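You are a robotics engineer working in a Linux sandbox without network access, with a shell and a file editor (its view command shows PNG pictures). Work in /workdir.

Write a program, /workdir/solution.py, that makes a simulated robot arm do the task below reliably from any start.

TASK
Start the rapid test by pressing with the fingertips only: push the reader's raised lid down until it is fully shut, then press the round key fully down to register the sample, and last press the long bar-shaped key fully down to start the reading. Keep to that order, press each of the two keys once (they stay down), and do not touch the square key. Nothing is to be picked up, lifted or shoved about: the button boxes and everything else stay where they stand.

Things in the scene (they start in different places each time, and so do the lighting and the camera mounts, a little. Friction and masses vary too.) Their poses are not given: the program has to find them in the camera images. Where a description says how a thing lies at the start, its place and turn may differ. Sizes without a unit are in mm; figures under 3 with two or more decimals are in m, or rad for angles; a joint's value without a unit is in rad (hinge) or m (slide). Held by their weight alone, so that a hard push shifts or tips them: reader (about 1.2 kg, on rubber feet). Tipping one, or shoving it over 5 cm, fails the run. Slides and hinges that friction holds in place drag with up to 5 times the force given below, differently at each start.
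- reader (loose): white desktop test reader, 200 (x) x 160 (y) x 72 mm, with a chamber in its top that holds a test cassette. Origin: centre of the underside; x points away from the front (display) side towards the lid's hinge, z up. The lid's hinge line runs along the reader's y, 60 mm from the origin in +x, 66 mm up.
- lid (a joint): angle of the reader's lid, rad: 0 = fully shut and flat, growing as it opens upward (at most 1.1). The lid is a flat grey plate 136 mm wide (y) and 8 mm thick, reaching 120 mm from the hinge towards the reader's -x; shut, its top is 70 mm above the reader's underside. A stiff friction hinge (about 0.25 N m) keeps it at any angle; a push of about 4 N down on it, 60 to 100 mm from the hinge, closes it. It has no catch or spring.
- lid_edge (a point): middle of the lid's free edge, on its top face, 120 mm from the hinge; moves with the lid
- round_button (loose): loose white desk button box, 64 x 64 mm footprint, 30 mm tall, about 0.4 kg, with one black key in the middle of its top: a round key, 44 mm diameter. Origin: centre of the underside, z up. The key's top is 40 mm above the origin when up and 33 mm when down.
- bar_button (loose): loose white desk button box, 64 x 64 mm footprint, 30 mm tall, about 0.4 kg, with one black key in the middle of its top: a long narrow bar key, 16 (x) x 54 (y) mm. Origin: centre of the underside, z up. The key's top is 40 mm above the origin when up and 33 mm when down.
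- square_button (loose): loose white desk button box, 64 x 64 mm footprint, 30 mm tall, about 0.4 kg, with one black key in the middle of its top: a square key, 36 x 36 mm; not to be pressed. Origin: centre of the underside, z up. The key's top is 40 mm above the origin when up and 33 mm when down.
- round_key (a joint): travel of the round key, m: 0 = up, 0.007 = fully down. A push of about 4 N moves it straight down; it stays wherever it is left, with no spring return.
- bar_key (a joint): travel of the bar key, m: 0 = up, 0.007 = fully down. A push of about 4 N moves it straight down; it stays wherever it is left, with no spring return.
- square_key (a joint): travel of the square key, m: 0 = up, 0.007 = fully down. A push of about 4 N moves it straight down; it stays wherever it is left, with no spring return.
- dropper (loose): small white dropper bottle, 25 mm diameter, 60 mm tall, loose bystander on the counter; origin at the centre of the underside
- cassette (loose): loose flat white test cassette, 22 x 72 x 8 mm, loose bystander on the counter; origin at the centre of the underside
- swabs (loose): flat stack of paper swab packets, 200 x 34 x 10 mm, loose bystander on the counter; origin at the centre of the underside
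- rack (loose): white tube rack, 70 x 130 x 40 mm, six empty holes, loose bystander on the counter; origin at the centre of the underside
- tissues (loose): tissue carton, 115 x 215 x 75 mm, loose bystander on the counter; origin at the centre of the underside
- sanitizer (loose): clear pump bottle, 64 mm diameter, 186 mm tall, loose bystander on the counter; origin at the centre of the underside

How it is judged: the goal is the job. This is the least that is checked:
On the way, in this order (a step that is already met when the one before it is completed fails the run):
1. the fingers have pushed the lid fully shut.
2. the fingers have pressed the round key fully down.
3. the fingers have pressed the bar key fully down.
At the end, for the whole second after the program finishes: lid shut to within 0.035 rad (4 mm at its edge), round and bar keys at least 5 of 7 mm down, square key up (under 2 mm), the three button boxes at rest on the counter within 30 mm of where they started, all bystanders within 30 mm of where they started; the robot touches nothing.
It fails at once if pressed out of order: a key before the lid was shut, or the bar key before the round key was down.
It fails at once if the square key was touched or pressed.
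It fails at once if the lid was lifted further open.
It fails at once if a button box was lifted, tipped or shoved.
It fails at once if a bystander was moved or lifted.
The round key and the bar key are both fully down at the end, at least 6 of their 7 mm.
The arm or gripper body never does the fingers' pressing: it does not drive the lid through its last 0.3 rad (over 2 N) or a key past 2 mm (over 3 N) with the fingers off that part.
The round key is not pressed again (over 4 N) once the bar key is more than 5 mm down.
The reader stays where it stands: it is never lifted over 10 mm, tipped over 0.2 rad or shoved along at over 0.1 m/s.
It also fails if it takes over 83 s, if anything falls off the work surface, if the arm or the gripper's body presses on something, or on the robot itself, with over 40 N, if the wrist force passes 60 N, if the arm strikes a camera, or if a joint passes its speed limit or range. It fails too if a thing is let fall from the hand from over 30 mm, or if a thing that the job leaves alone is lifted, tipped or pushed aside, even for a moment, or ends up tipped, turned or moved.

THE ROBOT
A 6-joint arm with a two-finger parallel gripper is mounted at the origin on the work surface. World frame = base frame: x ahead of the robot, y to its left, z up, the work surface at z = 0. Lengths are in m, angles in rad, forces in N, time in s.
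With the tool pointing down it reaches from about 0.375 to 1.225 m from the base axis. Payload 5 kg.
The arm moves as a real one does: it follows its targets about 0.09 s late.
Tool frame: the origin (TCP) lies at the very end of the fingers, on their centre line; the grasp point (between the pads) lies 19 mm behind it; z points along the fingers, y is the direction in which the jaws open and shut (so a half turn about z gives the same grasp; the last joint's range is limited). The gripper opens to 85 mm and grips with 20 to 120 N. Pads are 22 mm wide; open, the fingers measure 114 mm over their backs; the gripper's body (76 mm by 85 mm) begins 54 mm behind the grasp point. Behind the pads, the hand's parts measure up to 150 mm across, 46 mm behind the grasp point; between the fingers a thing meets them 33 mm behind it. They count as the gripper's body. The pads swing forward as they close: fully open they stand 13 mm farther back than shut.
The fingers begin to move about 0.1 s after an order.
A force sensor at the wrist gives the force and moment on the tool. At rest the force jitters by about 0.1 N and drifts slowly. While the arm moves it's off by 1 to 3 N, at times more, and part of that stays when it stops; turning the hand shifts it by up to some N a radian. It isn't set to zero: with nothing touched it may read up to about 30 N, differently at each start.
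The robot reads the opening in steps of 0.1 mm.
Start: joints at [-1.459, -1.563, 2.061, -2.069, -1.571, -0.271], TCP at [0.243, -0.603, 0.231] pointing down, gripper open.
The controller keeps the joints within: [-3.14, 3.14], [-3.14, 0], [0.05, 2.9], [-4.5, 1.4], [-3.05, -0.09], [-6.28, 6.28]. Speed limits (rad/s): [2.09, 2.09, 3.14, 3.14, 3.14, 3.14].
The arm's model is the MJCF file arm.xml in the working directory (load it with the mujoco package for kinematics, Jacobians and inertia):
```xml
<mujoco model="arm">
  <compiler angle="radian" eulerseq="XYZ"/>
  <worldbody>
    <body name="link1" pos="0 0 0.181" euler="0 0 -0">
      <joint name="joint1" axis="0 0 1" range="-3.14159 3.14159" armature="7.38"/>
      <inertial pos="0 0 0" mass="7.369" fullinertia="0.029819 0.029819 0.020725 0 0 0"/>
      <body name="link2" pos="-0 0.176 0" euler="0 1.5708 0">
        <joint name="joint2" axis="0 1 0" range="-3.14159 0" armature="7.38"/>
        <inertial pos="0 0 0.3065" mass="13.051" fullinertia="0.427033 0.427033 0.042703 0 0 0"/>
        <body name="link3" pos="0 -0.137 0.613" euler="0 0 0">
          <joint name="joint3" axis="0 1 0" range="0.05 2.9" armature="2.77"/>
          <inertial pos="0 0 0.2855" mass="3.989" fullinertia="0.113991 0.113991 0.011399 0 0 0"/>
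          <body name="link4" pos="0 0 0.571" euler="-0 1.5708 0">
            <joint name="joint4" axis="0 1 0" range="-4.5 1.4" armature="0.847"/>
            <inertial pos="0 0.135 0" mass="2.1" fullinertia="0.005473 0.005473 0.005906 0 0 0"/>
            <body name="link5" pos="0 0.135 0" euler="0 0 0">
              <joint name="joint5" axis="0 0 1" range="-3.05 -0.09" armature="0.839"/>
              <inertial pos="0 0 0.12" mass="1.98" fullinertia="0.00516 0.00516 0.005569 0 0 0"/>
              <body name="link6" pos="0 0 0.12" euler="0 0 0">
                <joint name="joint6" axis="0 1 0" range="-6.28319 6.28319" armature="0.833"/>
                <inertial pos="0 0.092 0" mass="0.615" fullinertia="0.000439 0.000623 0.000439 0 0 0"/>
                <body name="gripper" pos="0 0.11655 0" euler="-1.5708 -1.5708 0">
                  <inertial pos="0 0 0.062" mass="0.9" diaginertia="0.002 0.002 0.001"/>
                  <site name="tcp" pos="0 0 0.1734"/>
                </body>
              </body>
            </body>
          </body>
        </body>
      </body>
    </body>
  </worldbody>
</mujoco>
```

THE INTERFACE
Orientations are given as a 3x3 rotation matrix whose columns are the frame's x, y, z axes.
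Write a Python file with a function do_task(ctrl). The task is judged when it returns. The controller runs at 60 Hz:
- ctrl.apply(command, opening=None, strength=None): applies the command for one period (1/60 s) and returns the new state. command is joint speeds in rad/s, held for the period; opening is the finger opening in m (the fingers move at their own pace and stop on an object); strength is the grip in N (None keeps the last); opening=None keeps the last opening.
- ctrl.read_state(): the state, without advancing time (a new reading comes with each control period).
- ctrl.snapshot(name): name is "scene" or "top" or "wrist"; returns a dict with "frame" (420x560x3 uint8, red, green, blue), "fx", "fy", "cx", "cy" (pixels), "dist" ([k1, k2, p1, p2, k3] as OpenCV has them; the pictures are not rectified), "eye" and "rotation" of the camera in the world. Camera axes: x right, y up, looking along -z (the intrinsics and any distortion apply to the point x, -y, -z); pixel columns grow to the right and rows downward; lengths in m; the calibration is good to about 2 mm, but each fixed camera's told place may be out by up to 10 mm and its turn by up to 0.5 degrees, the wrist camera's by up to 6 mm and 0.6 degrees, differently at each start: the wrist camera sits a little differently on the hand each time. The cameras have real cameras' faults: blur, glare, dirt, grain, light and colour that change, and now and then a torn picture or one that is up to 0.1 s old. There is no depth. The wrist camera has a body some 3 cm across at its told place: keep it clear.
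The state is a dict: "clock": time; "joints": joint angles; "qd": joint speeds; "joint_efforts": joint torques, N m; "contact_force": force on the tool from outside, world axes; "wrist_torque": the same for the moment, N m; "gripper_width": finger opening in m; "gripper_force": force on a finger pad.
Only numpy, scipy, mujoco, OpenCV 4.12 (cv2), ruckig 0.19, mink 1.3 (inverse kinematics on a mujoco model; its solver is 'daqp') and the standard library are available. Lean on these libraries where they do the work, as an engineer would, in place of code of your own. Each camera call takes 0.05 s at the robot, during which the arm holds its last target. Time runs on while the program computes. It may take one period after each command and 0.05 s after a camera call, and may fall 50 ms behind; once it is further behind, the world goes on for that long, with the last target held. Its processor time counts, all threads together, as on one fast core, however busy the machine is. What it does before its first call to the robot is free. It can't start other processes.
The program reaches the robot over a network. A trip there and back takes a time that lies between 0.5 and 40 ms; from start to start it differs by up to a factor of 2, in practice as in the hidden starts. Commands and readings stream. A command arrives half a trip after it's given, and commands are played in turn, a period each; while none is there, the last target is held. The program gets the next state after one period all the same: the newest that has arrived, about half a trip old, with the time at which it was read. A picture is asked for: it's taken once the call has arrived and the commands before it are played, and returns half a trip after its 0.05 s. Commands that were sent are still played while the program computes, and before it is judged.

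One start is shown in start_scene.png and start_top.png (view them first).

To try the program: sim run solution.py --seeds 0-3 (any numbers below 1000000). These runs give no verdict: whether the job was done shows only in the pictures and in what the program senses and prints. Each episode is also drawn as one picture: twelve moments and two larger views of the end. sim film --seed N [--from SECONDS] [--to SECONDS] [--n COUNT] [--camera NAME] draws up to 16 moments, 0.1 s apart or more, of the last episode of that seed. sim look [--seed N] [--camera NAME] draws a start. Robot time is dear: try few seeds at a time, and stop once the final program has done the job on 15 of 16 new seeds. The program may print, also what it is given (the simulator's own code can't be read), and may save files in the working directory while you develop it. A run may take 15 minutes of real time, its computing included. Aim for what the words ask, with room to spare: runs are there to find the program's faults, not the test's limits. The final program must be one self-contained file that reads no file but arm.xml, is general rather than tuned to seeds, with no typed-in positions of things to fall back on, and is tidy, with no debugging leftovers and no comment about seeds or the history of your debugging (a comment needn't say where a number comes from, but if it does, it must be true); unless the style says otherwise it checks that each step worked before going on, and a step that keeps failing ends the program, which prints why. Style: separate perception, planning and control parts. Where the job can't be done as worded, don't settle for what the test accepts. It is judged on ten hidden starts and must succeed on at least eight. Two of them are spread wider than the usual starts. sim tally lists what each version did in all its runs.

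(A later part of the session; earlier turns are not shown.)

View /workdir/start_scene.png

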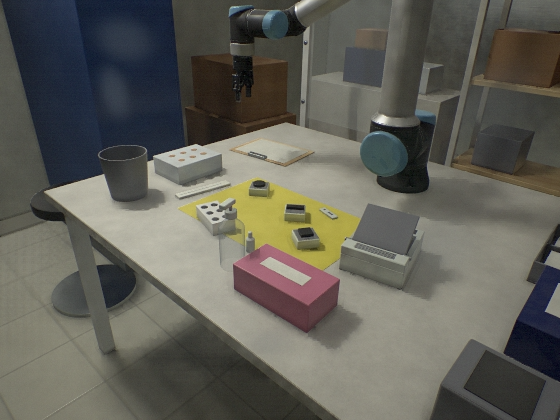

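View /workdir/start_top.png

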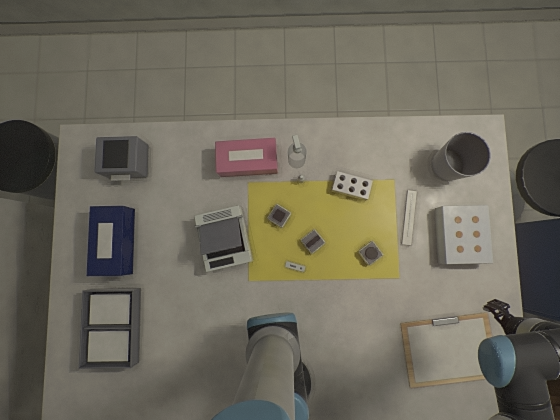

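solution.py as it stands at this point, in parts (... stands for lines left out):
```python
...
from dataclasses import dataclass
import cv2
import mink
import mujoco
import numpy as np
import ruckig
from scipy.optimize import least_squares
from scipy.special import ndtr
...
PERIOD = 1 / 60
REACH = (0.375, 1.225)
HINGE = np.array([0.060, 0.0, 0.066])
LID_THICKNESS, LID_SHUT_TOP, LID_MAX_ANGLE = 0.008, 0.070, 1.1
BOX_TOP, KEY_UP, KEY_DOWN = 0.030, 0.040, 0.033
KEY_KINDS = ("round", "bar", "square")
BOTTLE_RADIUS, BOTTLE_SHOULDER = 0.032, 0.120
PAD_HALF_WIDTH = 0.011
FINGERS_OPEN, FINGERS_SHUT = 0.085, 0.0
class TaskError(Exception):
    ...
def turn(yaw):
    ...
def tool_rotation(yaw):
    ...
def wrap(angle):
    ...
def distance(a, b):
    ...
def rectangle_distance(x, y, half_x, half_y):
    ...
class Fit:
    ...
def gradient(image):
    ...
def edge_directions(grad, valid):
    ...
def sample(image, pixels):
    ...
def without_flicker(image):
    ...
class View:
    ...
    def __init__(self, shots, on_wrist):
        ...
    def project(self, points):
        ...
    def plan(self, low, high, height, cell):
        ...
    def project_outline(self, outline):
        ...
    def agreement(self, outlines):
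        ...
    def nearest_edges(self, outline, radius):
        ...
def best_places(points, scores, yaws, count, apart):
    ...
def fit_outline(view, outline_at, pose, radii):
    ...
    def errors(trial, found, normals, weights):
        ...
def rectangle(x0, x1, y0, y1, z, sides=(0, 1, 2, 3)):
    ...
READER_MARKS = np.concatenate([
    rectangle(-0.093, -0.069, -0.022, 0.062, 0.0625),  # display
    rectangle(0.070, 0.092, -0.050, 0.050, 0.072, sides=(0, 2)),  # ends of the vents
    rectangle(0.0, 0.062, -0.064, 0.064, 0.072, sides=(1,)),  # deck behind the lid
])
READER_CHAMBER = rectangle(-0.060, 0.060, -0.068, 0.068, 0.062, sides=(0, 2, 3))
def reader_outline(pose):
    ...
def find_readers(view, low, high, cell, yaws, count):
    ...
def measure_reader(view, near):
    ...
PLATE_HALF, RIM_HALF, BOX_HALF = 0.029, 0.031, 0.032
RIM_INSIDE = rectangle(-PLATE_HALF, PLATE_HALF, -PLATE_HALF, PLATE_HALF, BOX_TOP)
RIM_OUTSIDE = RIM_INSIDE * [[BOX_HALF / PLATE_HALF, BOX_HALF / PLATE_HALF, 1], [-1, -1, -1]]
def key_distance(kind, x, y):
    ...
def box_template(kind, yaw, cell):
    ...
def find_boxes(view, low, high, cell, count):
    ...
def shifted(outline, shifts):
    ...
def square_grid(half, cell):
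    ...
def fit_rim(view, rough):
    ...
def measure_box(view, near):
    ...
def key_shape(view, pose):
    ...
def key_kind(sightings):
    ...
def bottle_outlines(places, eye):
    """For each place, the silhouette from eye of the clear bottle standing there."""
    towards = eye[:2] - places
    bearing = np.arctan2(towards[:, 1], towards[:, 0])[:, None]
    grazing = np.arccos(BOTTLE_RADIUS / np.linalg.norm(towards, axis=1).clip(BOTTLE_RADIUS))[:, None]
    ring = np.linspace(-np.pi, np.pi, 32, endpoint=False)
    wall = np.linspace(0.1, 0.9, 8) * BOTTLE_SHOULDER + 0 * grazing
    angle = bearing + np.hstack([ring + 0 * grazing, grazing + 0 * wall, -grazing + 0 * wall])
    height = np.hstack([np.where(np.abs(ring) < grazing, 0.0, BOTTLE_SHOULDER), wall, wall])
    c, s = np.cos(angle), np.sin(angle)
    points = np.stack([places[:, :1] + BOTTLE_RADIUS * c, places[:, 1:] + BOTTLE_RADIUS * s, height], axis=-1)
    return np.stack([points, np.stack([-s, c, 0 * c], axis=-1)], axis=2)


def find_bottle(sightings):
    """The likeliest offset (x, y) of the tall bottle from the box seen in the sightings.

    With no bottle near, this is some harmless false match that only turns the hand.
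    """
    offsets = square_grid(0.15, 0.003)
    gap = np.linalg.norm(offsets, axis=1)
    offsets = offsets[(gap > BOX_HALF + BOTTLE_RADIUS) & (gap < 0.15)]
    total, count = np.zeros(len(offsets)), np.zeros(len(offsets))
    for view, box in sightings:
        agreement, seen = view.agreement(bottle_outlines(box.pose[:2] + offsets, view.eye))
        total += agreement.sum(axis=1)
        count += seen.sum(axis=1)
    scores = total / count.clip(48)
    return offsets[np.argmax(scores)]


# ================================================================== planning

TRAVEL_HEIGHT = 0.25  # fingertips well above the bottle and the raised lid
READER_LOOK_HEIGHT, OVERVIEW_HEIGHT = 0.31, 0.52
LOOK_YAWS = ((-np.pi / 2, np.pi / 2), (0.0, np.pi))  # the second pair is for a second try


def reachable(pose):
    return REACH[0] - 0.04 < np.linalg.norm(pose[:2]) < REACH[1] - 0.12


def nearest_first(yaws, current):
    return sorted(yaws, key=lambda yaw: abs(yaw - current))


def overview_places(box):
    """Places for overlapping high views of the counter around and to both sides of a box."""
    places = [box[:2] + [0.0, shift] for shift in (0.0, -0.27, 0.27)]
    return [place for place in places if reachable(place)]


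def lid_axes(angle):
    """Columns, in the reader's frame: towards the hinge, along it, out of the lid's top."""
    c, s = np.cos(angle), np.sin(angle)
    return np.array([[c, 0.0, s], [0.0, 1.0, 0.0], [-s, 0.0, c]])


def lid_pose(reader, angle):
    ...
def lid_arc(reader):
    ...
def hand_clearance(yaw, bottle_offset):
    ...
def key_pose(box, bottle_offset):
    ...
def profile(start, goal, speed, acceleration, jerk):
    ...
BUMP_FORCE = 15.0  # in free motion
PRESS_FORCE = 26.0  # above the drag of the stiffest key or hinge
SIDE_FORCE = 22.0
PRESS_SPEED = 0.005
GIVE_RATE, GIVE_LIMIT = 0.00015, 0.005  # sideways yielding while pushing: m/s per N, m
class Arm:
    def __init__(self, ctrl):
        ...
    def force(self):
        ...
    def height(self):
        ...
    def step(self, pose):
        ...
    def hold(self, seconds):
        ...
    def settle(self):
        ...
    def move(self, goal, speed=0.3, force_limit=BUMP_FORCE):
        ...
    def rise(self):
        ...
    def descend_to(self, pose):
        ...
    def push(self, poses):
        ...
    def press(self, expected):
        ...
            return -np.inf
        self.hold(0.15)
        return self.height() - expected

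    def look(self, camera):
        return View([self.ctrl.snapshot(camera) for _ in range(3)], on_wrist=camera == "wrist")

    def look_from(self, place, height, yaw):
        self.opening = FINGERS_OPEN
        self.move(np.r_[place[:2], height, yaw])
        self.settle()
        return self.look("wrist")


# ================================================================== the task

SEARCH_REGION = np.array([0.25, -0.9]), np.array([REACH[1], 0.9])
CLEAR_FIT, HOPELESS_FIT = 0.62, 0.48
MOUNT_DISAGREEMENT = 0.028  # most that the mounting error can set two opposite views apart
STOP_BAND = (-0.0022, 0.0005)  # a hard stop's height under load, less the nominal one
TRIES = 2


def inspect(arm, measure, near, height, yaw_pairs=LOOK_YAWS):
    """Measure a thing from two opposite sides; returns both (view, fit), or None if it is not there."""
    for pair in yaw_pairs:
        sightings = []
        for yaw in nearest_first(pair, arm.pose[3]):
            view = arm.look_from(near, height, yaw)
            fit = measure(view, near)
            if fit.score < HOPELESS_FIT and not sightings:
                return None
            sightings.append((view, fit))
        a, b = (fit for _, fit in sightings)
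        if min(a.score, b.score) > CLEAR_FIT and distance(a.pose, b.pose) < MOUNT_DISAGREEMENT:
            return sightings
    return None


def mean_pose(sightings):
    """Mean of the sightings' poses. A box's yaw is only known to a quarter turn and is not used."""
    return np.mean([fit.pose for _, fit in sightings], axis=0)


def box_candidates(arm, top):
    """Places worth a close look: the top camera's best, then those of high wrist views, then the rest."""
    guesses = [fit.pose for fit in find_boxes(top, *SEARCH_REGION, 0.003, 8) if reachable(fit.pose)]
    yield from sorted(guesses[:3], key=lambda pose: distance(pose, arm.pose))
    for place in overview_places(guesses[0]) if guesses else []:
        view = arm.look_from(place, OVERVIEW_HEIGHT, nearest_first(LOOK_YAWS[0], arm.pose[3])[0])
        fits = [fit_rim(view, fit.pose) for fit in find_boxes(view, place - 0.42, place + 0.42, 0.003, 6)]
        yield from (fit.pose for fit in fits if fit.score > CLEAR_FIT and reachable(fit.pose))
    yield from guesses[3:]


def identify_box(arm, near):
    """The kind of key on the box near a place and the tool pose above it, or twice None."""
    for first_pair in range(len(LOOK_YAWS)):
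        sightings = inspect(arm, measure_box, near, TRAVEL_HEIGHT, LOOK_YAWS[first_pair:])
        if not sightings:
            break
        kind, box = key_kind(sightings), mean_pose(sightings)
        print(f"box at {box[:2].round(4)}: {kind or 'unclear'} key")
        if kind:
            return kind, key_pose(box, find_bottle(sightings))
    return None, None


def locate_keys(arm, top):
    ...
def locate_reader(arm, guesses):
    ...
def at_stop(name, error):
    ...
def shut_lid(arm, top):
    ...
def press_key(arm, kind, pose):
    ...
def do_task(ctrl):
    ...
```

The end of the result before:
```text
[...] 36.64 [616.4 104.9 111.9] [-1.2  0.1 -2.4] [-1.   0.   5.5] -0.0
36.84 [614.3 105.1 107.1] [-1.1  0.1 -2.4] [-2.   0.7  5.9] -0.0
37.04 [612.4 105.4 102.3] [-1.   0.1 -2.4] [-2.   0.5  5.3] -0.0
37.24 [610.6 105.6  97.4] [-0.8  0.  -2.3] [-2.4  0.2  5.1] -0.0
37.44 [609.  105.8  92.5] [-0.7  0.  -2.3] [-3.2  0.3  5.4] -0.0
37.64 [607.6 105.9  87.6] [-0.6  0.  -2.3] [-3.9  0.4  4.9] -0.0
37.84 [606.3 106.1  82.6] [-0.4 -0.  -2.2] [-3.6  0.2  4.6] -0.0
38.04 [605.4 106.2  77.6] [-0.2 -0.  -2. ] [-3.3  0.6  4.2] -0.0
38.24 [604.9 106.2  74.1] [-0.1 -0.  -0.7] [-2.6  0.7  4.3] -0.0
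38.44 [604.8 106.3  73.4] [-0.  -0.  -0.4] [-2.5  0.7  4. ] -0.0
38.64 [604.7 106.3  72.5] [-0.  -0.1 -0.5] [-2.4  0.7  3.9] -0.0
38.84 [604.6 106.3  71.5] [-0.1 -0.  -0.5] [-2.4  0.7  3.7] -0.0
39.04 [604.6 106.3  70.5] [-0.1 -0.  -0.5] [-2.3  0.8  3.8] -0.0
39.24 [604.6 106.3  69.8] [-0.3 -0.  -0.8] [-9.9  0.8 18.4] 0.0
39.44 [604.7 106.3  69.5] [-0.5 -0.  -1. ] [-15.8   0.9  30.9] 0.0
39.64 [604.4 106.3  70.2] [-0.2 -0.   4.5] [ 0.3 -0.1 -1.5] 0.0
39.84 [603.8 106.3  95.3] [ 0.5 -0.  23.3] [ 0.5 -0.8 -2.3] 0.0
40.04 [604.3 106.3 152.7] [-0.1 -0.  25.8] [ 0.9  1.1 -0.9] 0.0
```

```bash
cd /workdir; python - <<'E'
s=open('solution.py').read()
def rep(a,b):
    global s
    assert s.count(a)==1,a
    s=s.replace(a,b)
rep('''LOOK_YAWS = ((-np.pi / 2, np.pi / 2), (0.0, np.pi))  # the second pair is for a second try
''','''# Opposite yaws and a sideways shift of the tool. The second entry, for a second try, puts
# the thing on another part of the lens, away from any smudge.
LOOKS = (((-np.pi / 2, np.pi / 2), 0.0), ((0.0, np.pi), -0.05))
''')
rep('''def overview_places(''','''def viewpoints(place, height, look, current_yaw):
    """The two tool poses of a look at a place, the nearer turn first."""
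    yaws, shift = look
    return [np.r_[place[:2] + shift * tool_rotation(yaw)[:2, 1], height, yaw]
            for yaw in nearest_first(yaws, current_yaw)]


def overview_places(''')
rep('''    def look_from(self, place, height, yaw):
        self.opening = FINGERS_OPEN
        self.move(np.r_[place[:2], height, yaw])''','''    def look_from(self, pose):
        self.opening = FINGERS_OPEN
        self.move(pose)''')
rep(s[s.index("def inspect"):s.index("def mean_pose")],'''def inspect(arm, measure, near, height, looks=LOOKS):
    """Measure a thing from two opposite sides; returns both (view, fit), or None if it is not there."""
    for look in looks:
        sightings = []
        for pose in viewpoints(near, height, look, arm.pose[3]):
            view = arm.look_from(pose)
            fit = measure(view, near)
            if fit.score < CLEAR_FIT:
                break
            sightings.append((view, fit))
        if len(sightings) == 2 and distance(*(fit.pose for _, fit in sightings)) < MOUNT_DISAGREEMENT:
            return sightings
    return None


''')
rep("CLEAR_FIT, HOPELESS_FIT = 0.62, 0.48","CLEAR_FIT = 0.62")
rep("arm.look_from(place, OVERVIEW_HEIGHT, nearest_first(LOOK_YAWS[0], arm.pose[3])[0])","arm.look_from(viewpoints(place, OVERVIEW_HEIGHT, LOOKS[0], arm.pose[3])[0])")
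rep("for first_pair in range(len(LOOK_YAWS)):","for first in range(len(LOOKS)):")
rep("LOOK_YAWS[first_pair:]","LOOKS[first:]")
rep(s[s.index("    ring = np.linspace(-np.pi"):s.index("    c, s = np.cos(angle), np.sin(angle)\n    points")],'''    ring = np.tile(np.linspace(-np.pi, np.pi, 32, endpoint=False), (len(places), 1))
    wall = np.tile(np.linspace(0.1, 0.9, 8) * BOTTLE_SHOULDER, (len(places), 1))
    angle = bearing + np.hstack([ring, grazing.repeat(8, axis=1), -grazing.repeat(8, axis=1)])
    height = np.hstack([np.where(np.abs(ring) < grazing, 0.0, BOTTLE_SHOULDER), wall, wall])
''')
rep("np.stack([-s, c, 0 * c], axis=-1)","np.stack([-s, c, np.zeros_like(c)], axis=-1)")
rep("count.clip(48)","count.clip(agreement.shape[1])")
open('solution.py','w').write(s)
E
grep -n LOOK_YAWS solution.py; cat > t5.py <<'E'
from solution import *
import pickle
for f,js,n in (('data/r01_369.pkl',(5,6),[.6825,.03]),('data/r02_361.pkl',(3,4),[.698,-.149])):
    sh,_=pickle.load(open(f,'rb')); S=[(v,measure_box(v,np.array(n))) for v in (View(sh[3*j:3*j+3],True) for j in js)]
    o=find_bottle(S); p=key_pose(mean_pose(S),o); print(key_kind(S),o,p,hand_clearance(p[3],o))
E
python t5.py; (cat solution.py; echo "LOOKS=LOOKS[::-1]; inspect.__defaults__=(LOOKS,)"; cat rec.txt) > dev.py; sim run dev.py --seeds 44
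```

```text
round [ 0.069 -0.081] [0.6825     0.0305     0.045      2.31358696] 0.036331183038960685
round [0.078 0.114] [ 0.6985     -0.1485      0.045       3.19391248] 0.04070530637037728
seed 44: ran (47.83 s, 1.99 s of it while the program computed)
  peaks (forces smoothed over 0.04 s; joint_speed as a share of its limit): {'wrist_N': 36.96, 'joint_speed': 0.54}
  printed:
        measure_box ([0.5455, -0.351, 1.6232], 0.87)
        measure_box ([0.55, -0.3585, 1.6232], 0.83)
        key_shape [0.91 0.97]
        key_shape [0.8  0.91]
    box at [ 0.5478 -0.3547]: bar key
        measure_box ([0.48, -0.205, 0.576], 0.84)
        measure_box ([0.4785, -0.198, 0.576], 0.9)
        key_shape [0.73 0.02]
        key_shape [0.73 0.11]
    box at [ 0.4793 -0.2015]: square key
        measure_box ([0.552, 0.0675, -0.1047], 0.91)
        measure_box ([0.5555, 0.0605, 1.4486], 0.89)
        key_shape [0.05 0.15]
        key_shape [0.06 0.05]
    box at [0.5538 0.064 ]: round key
        measure_reader ([0.5038, 0.2718, 0.7144], 0.92)
        measure_reader ([0.4983, 0.2766, 0.7141], 0.86)
    reader at [0.5011 0.2742], turned 0.71 rad
    lid: stopped -0.5 mm from its nominal height when down
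    round key: stopped -0.7 mm from its nominal height when down
    bar key: stopped -0.8 mm from its nominal height when down
    done: lid shut, round key and bar key down
    data/r09_1211.pkl
seed 44 drawn, picture: /workdir/pics/film_13_44.png
1 run
```

```bash
cd /workdir; sim run solution.py --seeds 1000-1007
```

```text
seed 1000: ran (59.17 s, 3.57 s of it while the program computed)
  peaks (forces smoothed over 0.04 s; joint_speed as a share of its limit): {'wrist_N': 37.59, 'joint_speed': 0.57}
  printed:
    box at [ 0.603 -0.133]: square key
    box at [ 0.6097 -0.0087]: round key
    box at [ 0.4088 -0.3847]: bar key
    reader at [0.4873 0.2076], turned 0.04 rad
    lid: stopped -0.5 mm from its nominal height when down
    round key: stopped -0.7 mm from its nominal height when down
    bar key: stopped -0.7 mm from its nominal height when down
    done: lid shut, round key and bar key down
seed 1001: ran (48.1 s, 2.26 s of it while the program computed)
  peaks (forces smoothed over 0.04 s; joint_speed as a share of its limit): {'wrist_N': 34.19, 'joint_speed': 0.72}
  printed:
    box at [ 0.4758 -0.0947]: bar key
    box at [ 0.5965 -0.1055]: round key
    reader at [0.5994 0.2451], turned 0.22 rad
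    lid: stopped -0.5 mm from its nominal height when down
    round key: stopped -0.7 mm from its nominal height when down
    bar key: stopped -0.6 mm from its nominal height when down
    done: lid shut, round key and bar key down
seed 1002: ran (48.85 s, 2.81 s of it while the program computed)
  peaks (forces smoothed over 0.04 s; joint_speed as a share of its limit): {'wrist_N': 38.72, 'joint_speed': 0.51}
  printed:
    box at [ 0.4198 -0.3545]: round key
    box at [ 0.465  -0.1547]: square key
    box at [ 0.5622 -0.043 ]: bar key
    reader at [0.4415 0.1632], turned -0.42 rad
    lid: stopped -0.4 mm from its nominal height when down
    round key: stopped -0.7 mm from its nominal height when down
    bar key: stopped -0.7 mm from its nominal height when down
    done: lid shut, round key and bar key down
seed 1003: ran (43.69 s, 2.23 s of it while the program computed)
  peaks (forces smoothed over 0.04 s; joint_speed as a share of its limit): {'wrist_N': 36.8, 'joint_speed': 0.51}
  printed:
    box at [ 0.4893 -0.3732]: round key
    box at [ 0.4338 -0.0472]: bar key
    reader at [0.5108 0.2633], turned 0.20 rad
    lid: stopped -0.5 mm from its nominal height when down
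    round key: stopped -0.7 mm from its nominal height when down
    bar key: stopped -0.6 mm from its nominal height when down
    done: lid shut, round key and bar key down
seed 1004: ran (43.4 s, 2.17 s of it while the program computed)
  peaks (forces smoothed over 0.04 s; joint_speed as a share of its limit): {'wrist_N': 36.39, 'joint_speed': 0.51}
  printed:
    box at [ 0.5842 -0.2335]: bar key
    box at [ 0.5375 -0.1245]: round key
    reader at [0.5056 0.2286], turned 0.18 rad
    lid: stopped -0.5 mm from its nominal height when down
    round key: stopped -0.7 mm from its nominal height when down
    bar key: stopped -0.7 mm from its nominal height when down
    done: lid shut, round key and bar key down
seed 1005: ran (44.68 s, 2.37 s of it while the program computed)
  peaks (forces smoothed over 0.04 s; joint_speed as a share of its limit): {'wrist_N': 36.32, 'joint_speed': 0.54}
  printed:
    box at [ 0.598  -0.3065]: round key
    box at [ 0.5148 -0.1035]: bar key
    reader at [0.5527 0.23  ], turned 0.04 rad
    lid: stopped -0.5 mm from its nominal height when down
    round key: stopped -0.8 mm from its nominal height when down
    bar key: stopped -0.7 mm from its nominal height when down
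    done: lid shut, round key and bar key down
seed 1006: ran (41.58 s, 2.01 s of it while the program computed)
  peaks (forces smoothed over 0.04 s; joint_speed as a share of its limit): {'wrist_N': 35.32, 'joint_speed': 0.53}
  printed:
    box at [ 0.62   -0.3417]: bar key
    box at [ 0.616 -0.107]: round key
    reader at [0.5902 0.1457], turned -0.65 rad
    lid: stopped -0.5 mm from its nominal height when down
    round key: stopped -0.7 mm from its nominal height when down
    bar key: stopped -0.8 mm from its nominal height when down
    done: lid shut, round key and bar key down
seed 1007: ran (49.23 s, 2.69 s of it while the program computed)
  peaks (forces smoothed over 0.04 s; joint_speed as a share of its limit): {'wrist_N': 39.44, 'joint_speed': 0.51}
  printed:
    box at [ 0.413 -0.182]: square key
    box at [ 0.62  -0.269]: round key
    box at [ 0.5742 -0.0467]: bar key
    reader at [0.4117 0.1824], turned -0.61 rad
    lid: stopped -0.4 mm from its nominal height when down
    round key: stopped -0.7 mm from its nominal height when down
    bar key: stopped -0.7 mm from its nominal height when down
    done: lid shut, round key and bar key down
seed 1000 drawn, picture: /workdir/pics/film_21_1000.png
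seed 1001 drawn, picture: /workdir/pics/film_21_1001.png
seed 1002 drawn, picture: /workdir/pics/film_21_1002.png
seed 1003 drawn, picture: /workdir/pics/film_21_1003.png
seed 1004 drawn, picture: /workdir/pics/film_21_1004.png
seed 1005 drawn, picture: /workdir/pics/film_21_1005.png
seed 1006 drawn, picture: /workdir/pics/film_21_1006.png
seed 1007 drawn, picture: /workdir/pics/film_21_1007.png
8 run
```

```bash
cd /workdir; sim run solution.py --seeds 1008-1015 | grep -v drawn; sim film --seed 1007 --n 2 --camera top
```

```text
seed 1008: ran (42.56 s, 2.06 s of it while the program computed)
  peaks (forces smoothed over 0.04 s; joint_speed as a share of its limit): {'wrist_N': 35.17, 'joint_speed': 0.58}
  printed:
    box at [ 0.5253 -0.226 ]: round key
    box at [ 0.6162 -0.1705]: bar key
    reader at [0.5812 0.2383], turned -0.14 rad
    lid: stopped -0.5 mm from its nominal height when down
    round key: stopped -0.7 mm from its nominal height when down
    bar key: stopped -0.7 mm from its nominal height when down
    done: lid shut, round key and bar key down
seed 1009: ran (47.6 s, 2.91 s of it while the program computed)
  peaks (forces smoothed over 0.04 s; joint_speed as a share of its limit): {'wrist_N': 38.41, 'joint_speed': 0.51}
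  printed:
    box at [ 0.5208 -0.228 ]: square key
    box at [ 0.425  -0.1492]: bar key
    box at [ 0.4488 -0.0012]: round key
    reader at [0.4198 0.1698], turned 0.08 rad
    lid: stopped -0.4 mm from its nominal height when down
    round key: stopped -0.7 mm from its nominal height when down
    bar key: stopped -0.6 mm from its nominal height when down
    done: lid shut, round key and bar key down
seed 1010: ran (49.85 s, 2.55 s of it while the program computed)
  peaks (forces smoothed over 0.04 s; joint_speed as a share of its limit): {'wrist_N': 36.23, 'joint_speed': 0.51}
  printed:
    box at [ 0.5865 -0.2977]: round key
    box at [ 0.6027 -0.0682]: square key
    box at [0.6912 0.0803]: bar key
    reader at [0.5119 0.1799], turned 0.46 rad
    lid: stopped -0.4 mm from its nominal height when down
    round key: stopped -0.8 mm from its nominal height when down
    bar key: stopped -0.8 mm from its nominal height when down
    done: lid shut, round key and bar key down
seed 1011: ran (44.33 s, 2.35 s of it while the program computed)
  peaks (forces smoothed over 0.04 s; joint_speed as a share of its limit): {'wrist_N': 34.43, 'joint_speed': 0.52}
  printed:
    box at [ 0.4403 -0.2507]: round key
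    box at [ 0.5385 -0.3222]: bar key
    reader at [0.5885 0.1874], turned -0.43 rad
    lid: stopped -0.6 mm from its nominal height when down
    round key: stopped -0.7 mm from its nominal height when down
    bar key: stopped -0.8 mm from its nominal height when down
    done: lid shut, round key and bar key down
seed 1012: ran (61.43 s, 3.12 s of it while the program computed)
  peaks (forces smoothed over 0.04 s; joint_speed as a share of its limit): {'wrist_N': 35.51, 'joint_speed': 0.51}
  printed:
    box at [ 0.438  -0.0652]: square key
    box at [0.6487 0.0533]: bar key
    box at [ 0.5168 -0.4075]: round key
    reader at [0.4449 0.33  ], turned 0.26 rad
    lid: stopped -0.5 mm from its nominal height when down
    round key: stopped -0.7 mm from its nominal height when down
    bar key: stopped -0.8 mm from its nominal height when down
    done: lid shut, round key and bar key down
seed 1013: ran (58.63 s, 3.43 s of it while the program computed)
  peaks (forces smoothed over 0.04 s; joint_speed as a share of its limit): {'wrist_N': 35.91, 'joint_speed': 0.67}
  printed:
    box at [ 0.519  -0.3132]: bar key
    box at [ 0.492  -0.0542]: square key
    box at [ 0.6072 -0.1445]: round key
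    reader at [0.5816 0.2107], turned 0.30 rad
    lid: stopped -0.5 mm from its nominal height when down
    round key: stopped -0.8 mm from its nominal height when down
    bar key: stopped -0.7 mm from its nominal height when down
    done: lid shut, round key and bar key down
seed 1014: ran (49.62 s, 1.97 s of it while the program computed)
  peaks (forces smoothed over 0.04 s; joint_speed as a share of its limit): {'wrist_N': 35.32, 'joint_speed': 0.51}
  printed:
    box at [ 0.5405 -0.185 ]: square key
    box at [ 0.5188 -0.0715]: round key
    box at [0.4813 0.1133]: bar key
    reader at [0.4697 0.3596], turned 0.78 rad
    lid: stopped -0.5 mm from its nominal height when down
    round key: stopped -0.7 mm from its nominal height when down
    bar key: stopped -0.7 mm from its nominal height when down
    done: lid shut, round key and bar key down
seed 1015: ran (41.99 s, 1.68 s of it while the program computed)
  peaks (forces smoothed over 0.04 s; joint_speed as a share of its limit): {'wrist_N': 35.89, 'joint_speed': 0.54}
  printed:
    box at [ 0.4138 -0.2397]: round key
    box at [ 0.6077 -0.117 ]: bar key
    reader at [0.5479 0.2568], turned -0.60 rad
    lid: stopped -0.5 mm from its nominal height when down
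    round key: stopped -0.7 mm from its nominal height when down
    bar key: stopped -0.7 mm from its nominal height when down
    done: lid shut, round key and bar key down
8 run
picture: /workdir/pics/part_1_1007.png
```

```bash
cd /workdir; rm -f L; for s in $(seq 1000 1015); do sim film --seed $s --n 2 --camera top | cut -d' ' -f2 >> L; done; python -c "
import cv2,numpy as np
F=open('L').read().split(); im=cv2.imread(F[0]); print(im.shape)
T=[]
for f in F:
    im=cv2.imread(f); h,w=im.shape[:2]
    T.append(im)
cv2.imwrite('m.png',T[0])
"; sim tally
```

View /workdir/m.png

```text
(450, 1200, 3)
version 1, probe.py: 1 runs, on seeds 0; peak wrist force 0 N, highest fall 0 mm, largest shift of a thing to be left alone 0 mm
version 2, probe.py: 2 runs, on seeds 5-6; peak wrist force 2 N, highest fall 0 mm, largest shift of a thing to be left alone 0 mm
version 3, dev.py: 1 runs, on seeds 6; peak wrist force 36 N, highest fall 0 mm, largest shift of a thing to be left alone 1 mm
version 4, dev.py: 3 runs, on seeds 5,11,15; peak wrist force 35 N, highest fall 0 mm, largest shift of a thing to be left alone 1 mm
version 5, dev2.py: 1 runs, on seeds 38; peak wrist force 2 N, highest fall 0 mm, largest shift of a thing to be left alone 0 mm
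version 6, dev.py: 2 runs, on seeds 18,26; peak wrist force 36 N, highest fall 0 mm, largest shift of a thing to be left alone 1 mm
version 7, dev3.py: 1 runs, on seeds 38; peak wrist force 35 N, highest fall 0 mm, largest shift of a thing to be left alone 1 mm
version 8, dev.py: 1 runs, on seeds 26; peak wrist force 36 N, highest fall 0 mm, largest shift of a thing to be left alone 1 mm
version 9, dev.py: 1 runs, on seeds 44; peak wrist force 37 N, highest fall 0 mm, largest shift of a thing to be left alone 0 mm
version 10, solution.py as it stands: 16 runs, on seeds 1000-1015; peak wrist force 39 N, highest fall 0 mm, largest shift of a thing to be left alone 1 mm
```

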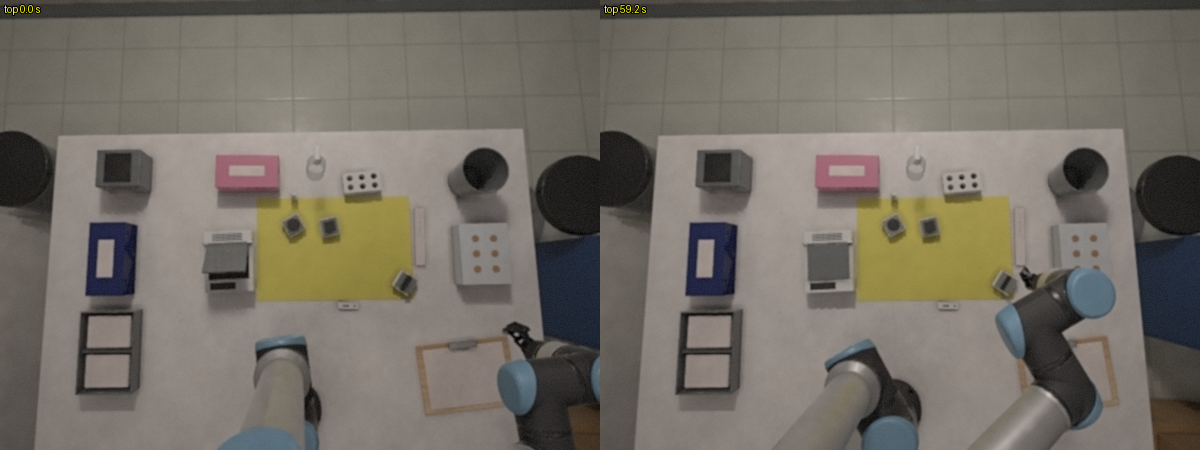

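```bash
cd /workdir; T=(59.17 48.1 48.85 43.69 43.4 44.68 41.58 49.23 42.56 47.6 49.85 44.33 61.43 58.63 49.62 41.99); rm -f L2; for i in $(seq 0 15); do a=$(python -c "print(${T[$i]}-12.2)"); b=$(python -c "print(${T[$i]}-9.8)"); sim film --seed $((1000+i)) --from $a --to $b --n 2 --camera wrist | cut -d' ' -f2 >> L2; done; python -c "
import cv2,numpy as np
T=[]
for f,g in zip(open('L').read().split(),open('L2').read().split()):
    im=cv2.imread(f); w=cv2.imread(g)
    T.append(np.hstack([im[130:330,150:450],im[130:330,750:1050],cv2.resize(w[100:400,760:1120],(240,200))]))
cv2.imwrite('m.png',np.vstack([np.hstack(T[i:i+2]) for i in range(0,16,2)]))
"
```

View /workdir/m.png

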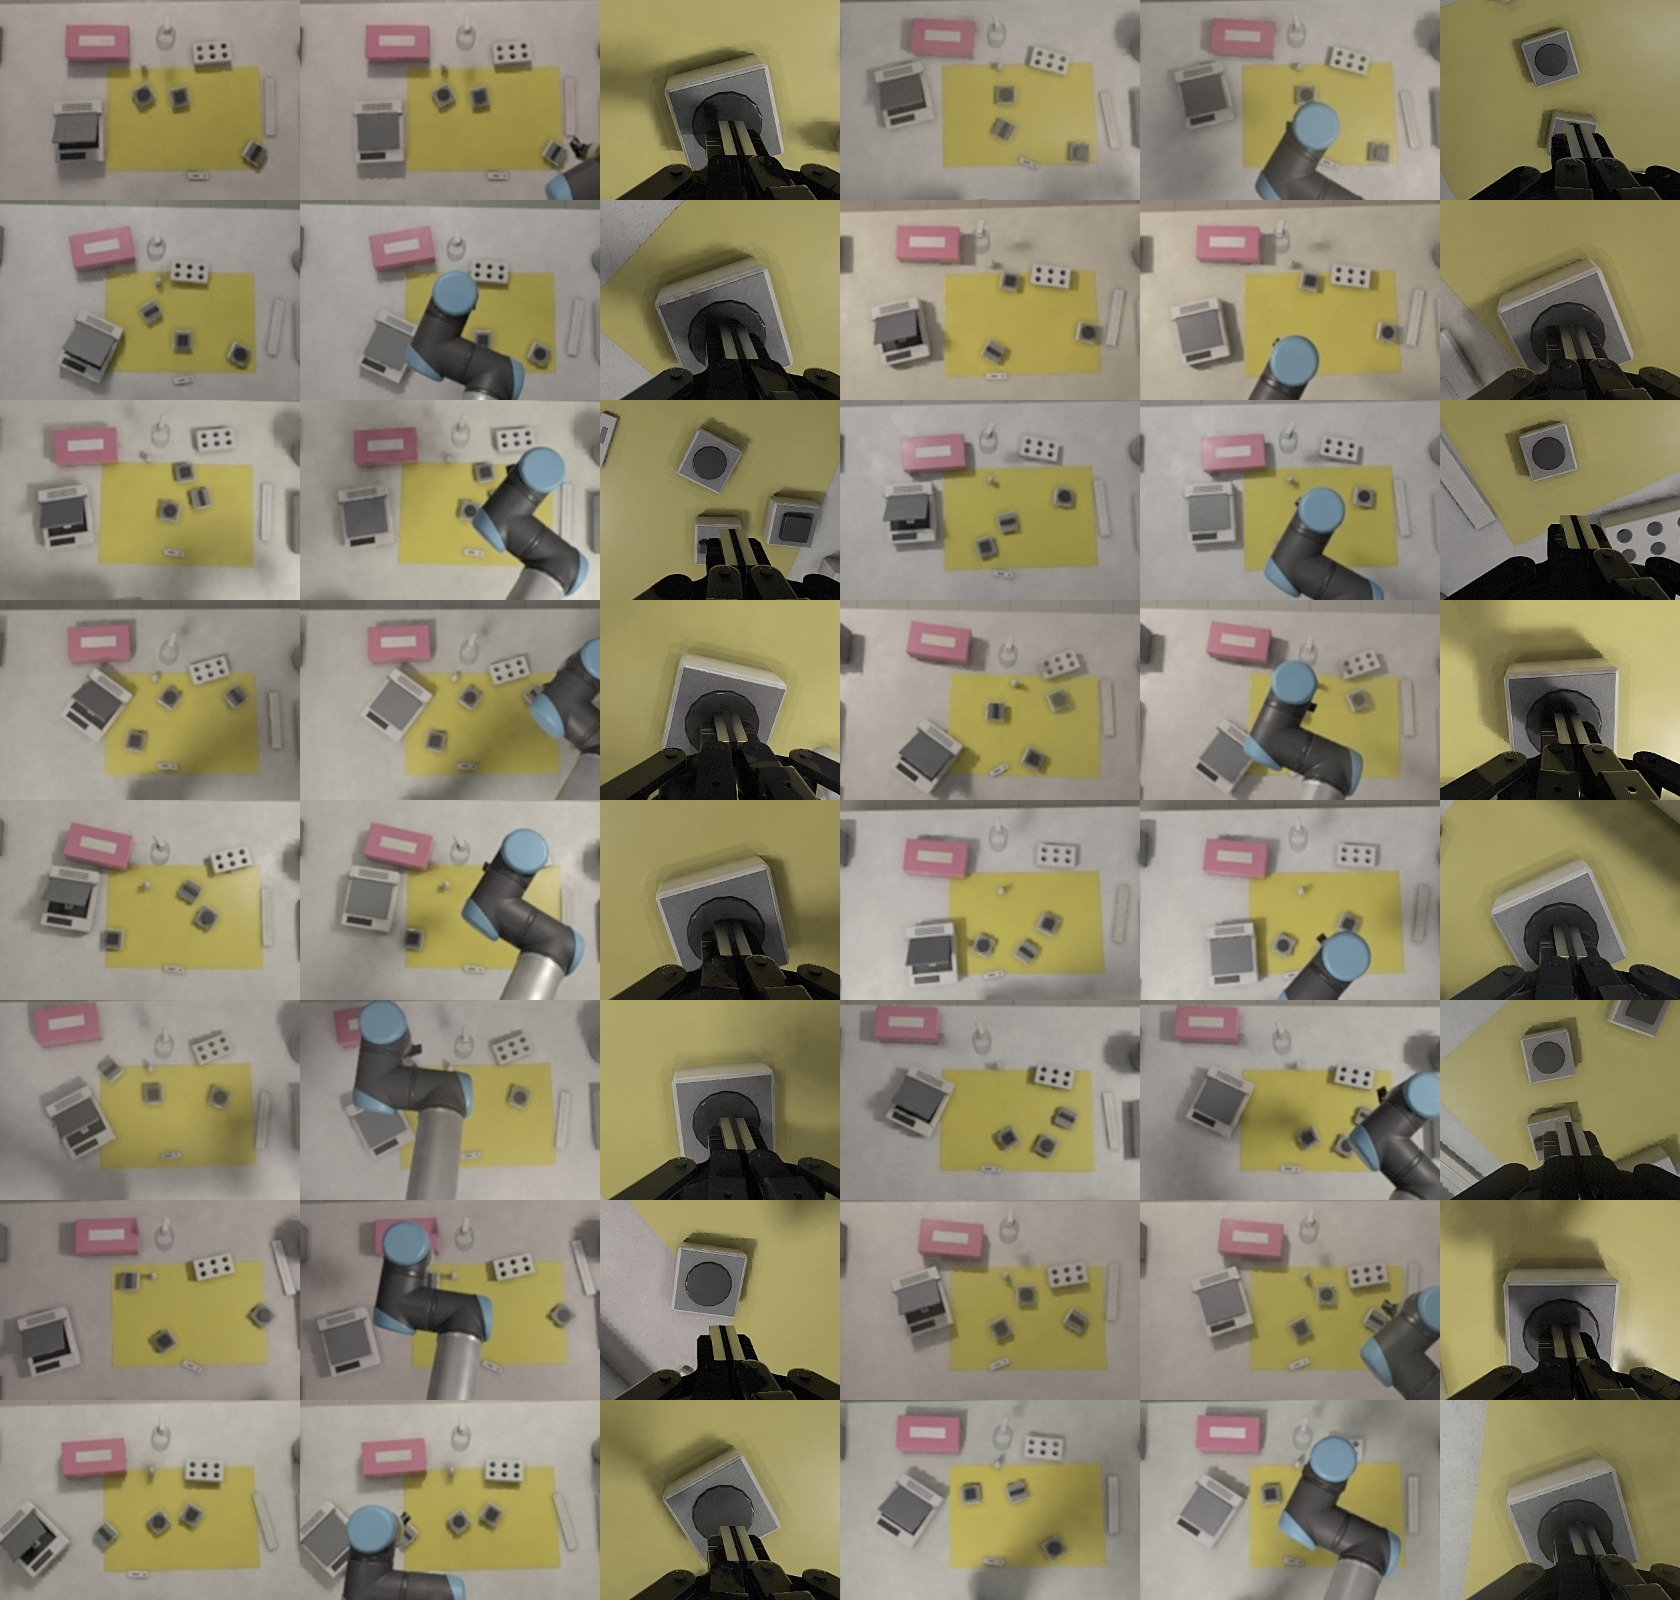

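```bash
cd /workdir; rm -f L3; for s in 1000 1012 1013; do sim film --seed $s --from 3 --to 36 --n 16 --camera wrist | cut -d' ' -f2 >> L3; done; python -c "
import cv2,numpy as np
cv2.imwrite('m.png',np.hstack([cv2.resize(cv2.imread(f),(660,495)) for f in open('L3').read().split()]))"; mkdir -p dev_files; mv ctl.py probe.py dev*.py t?.py m2.py meas.py show.py flog.py rec.txt L L2 L3 m0.png m1.png tops data dev_files/; ls
```

View /workdir/m.png

```text
arm.xml
dev_files
m.png
pics
solution.py
start_scene.png
start_top.png
```

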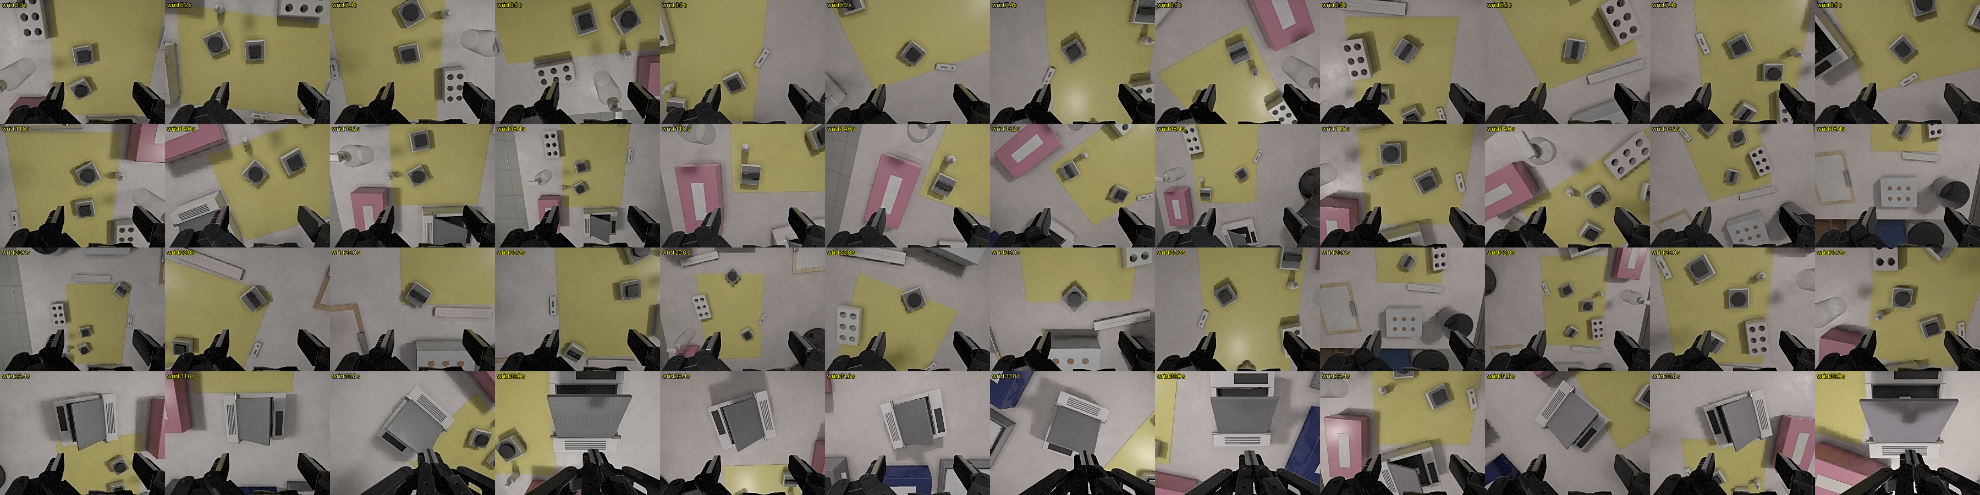

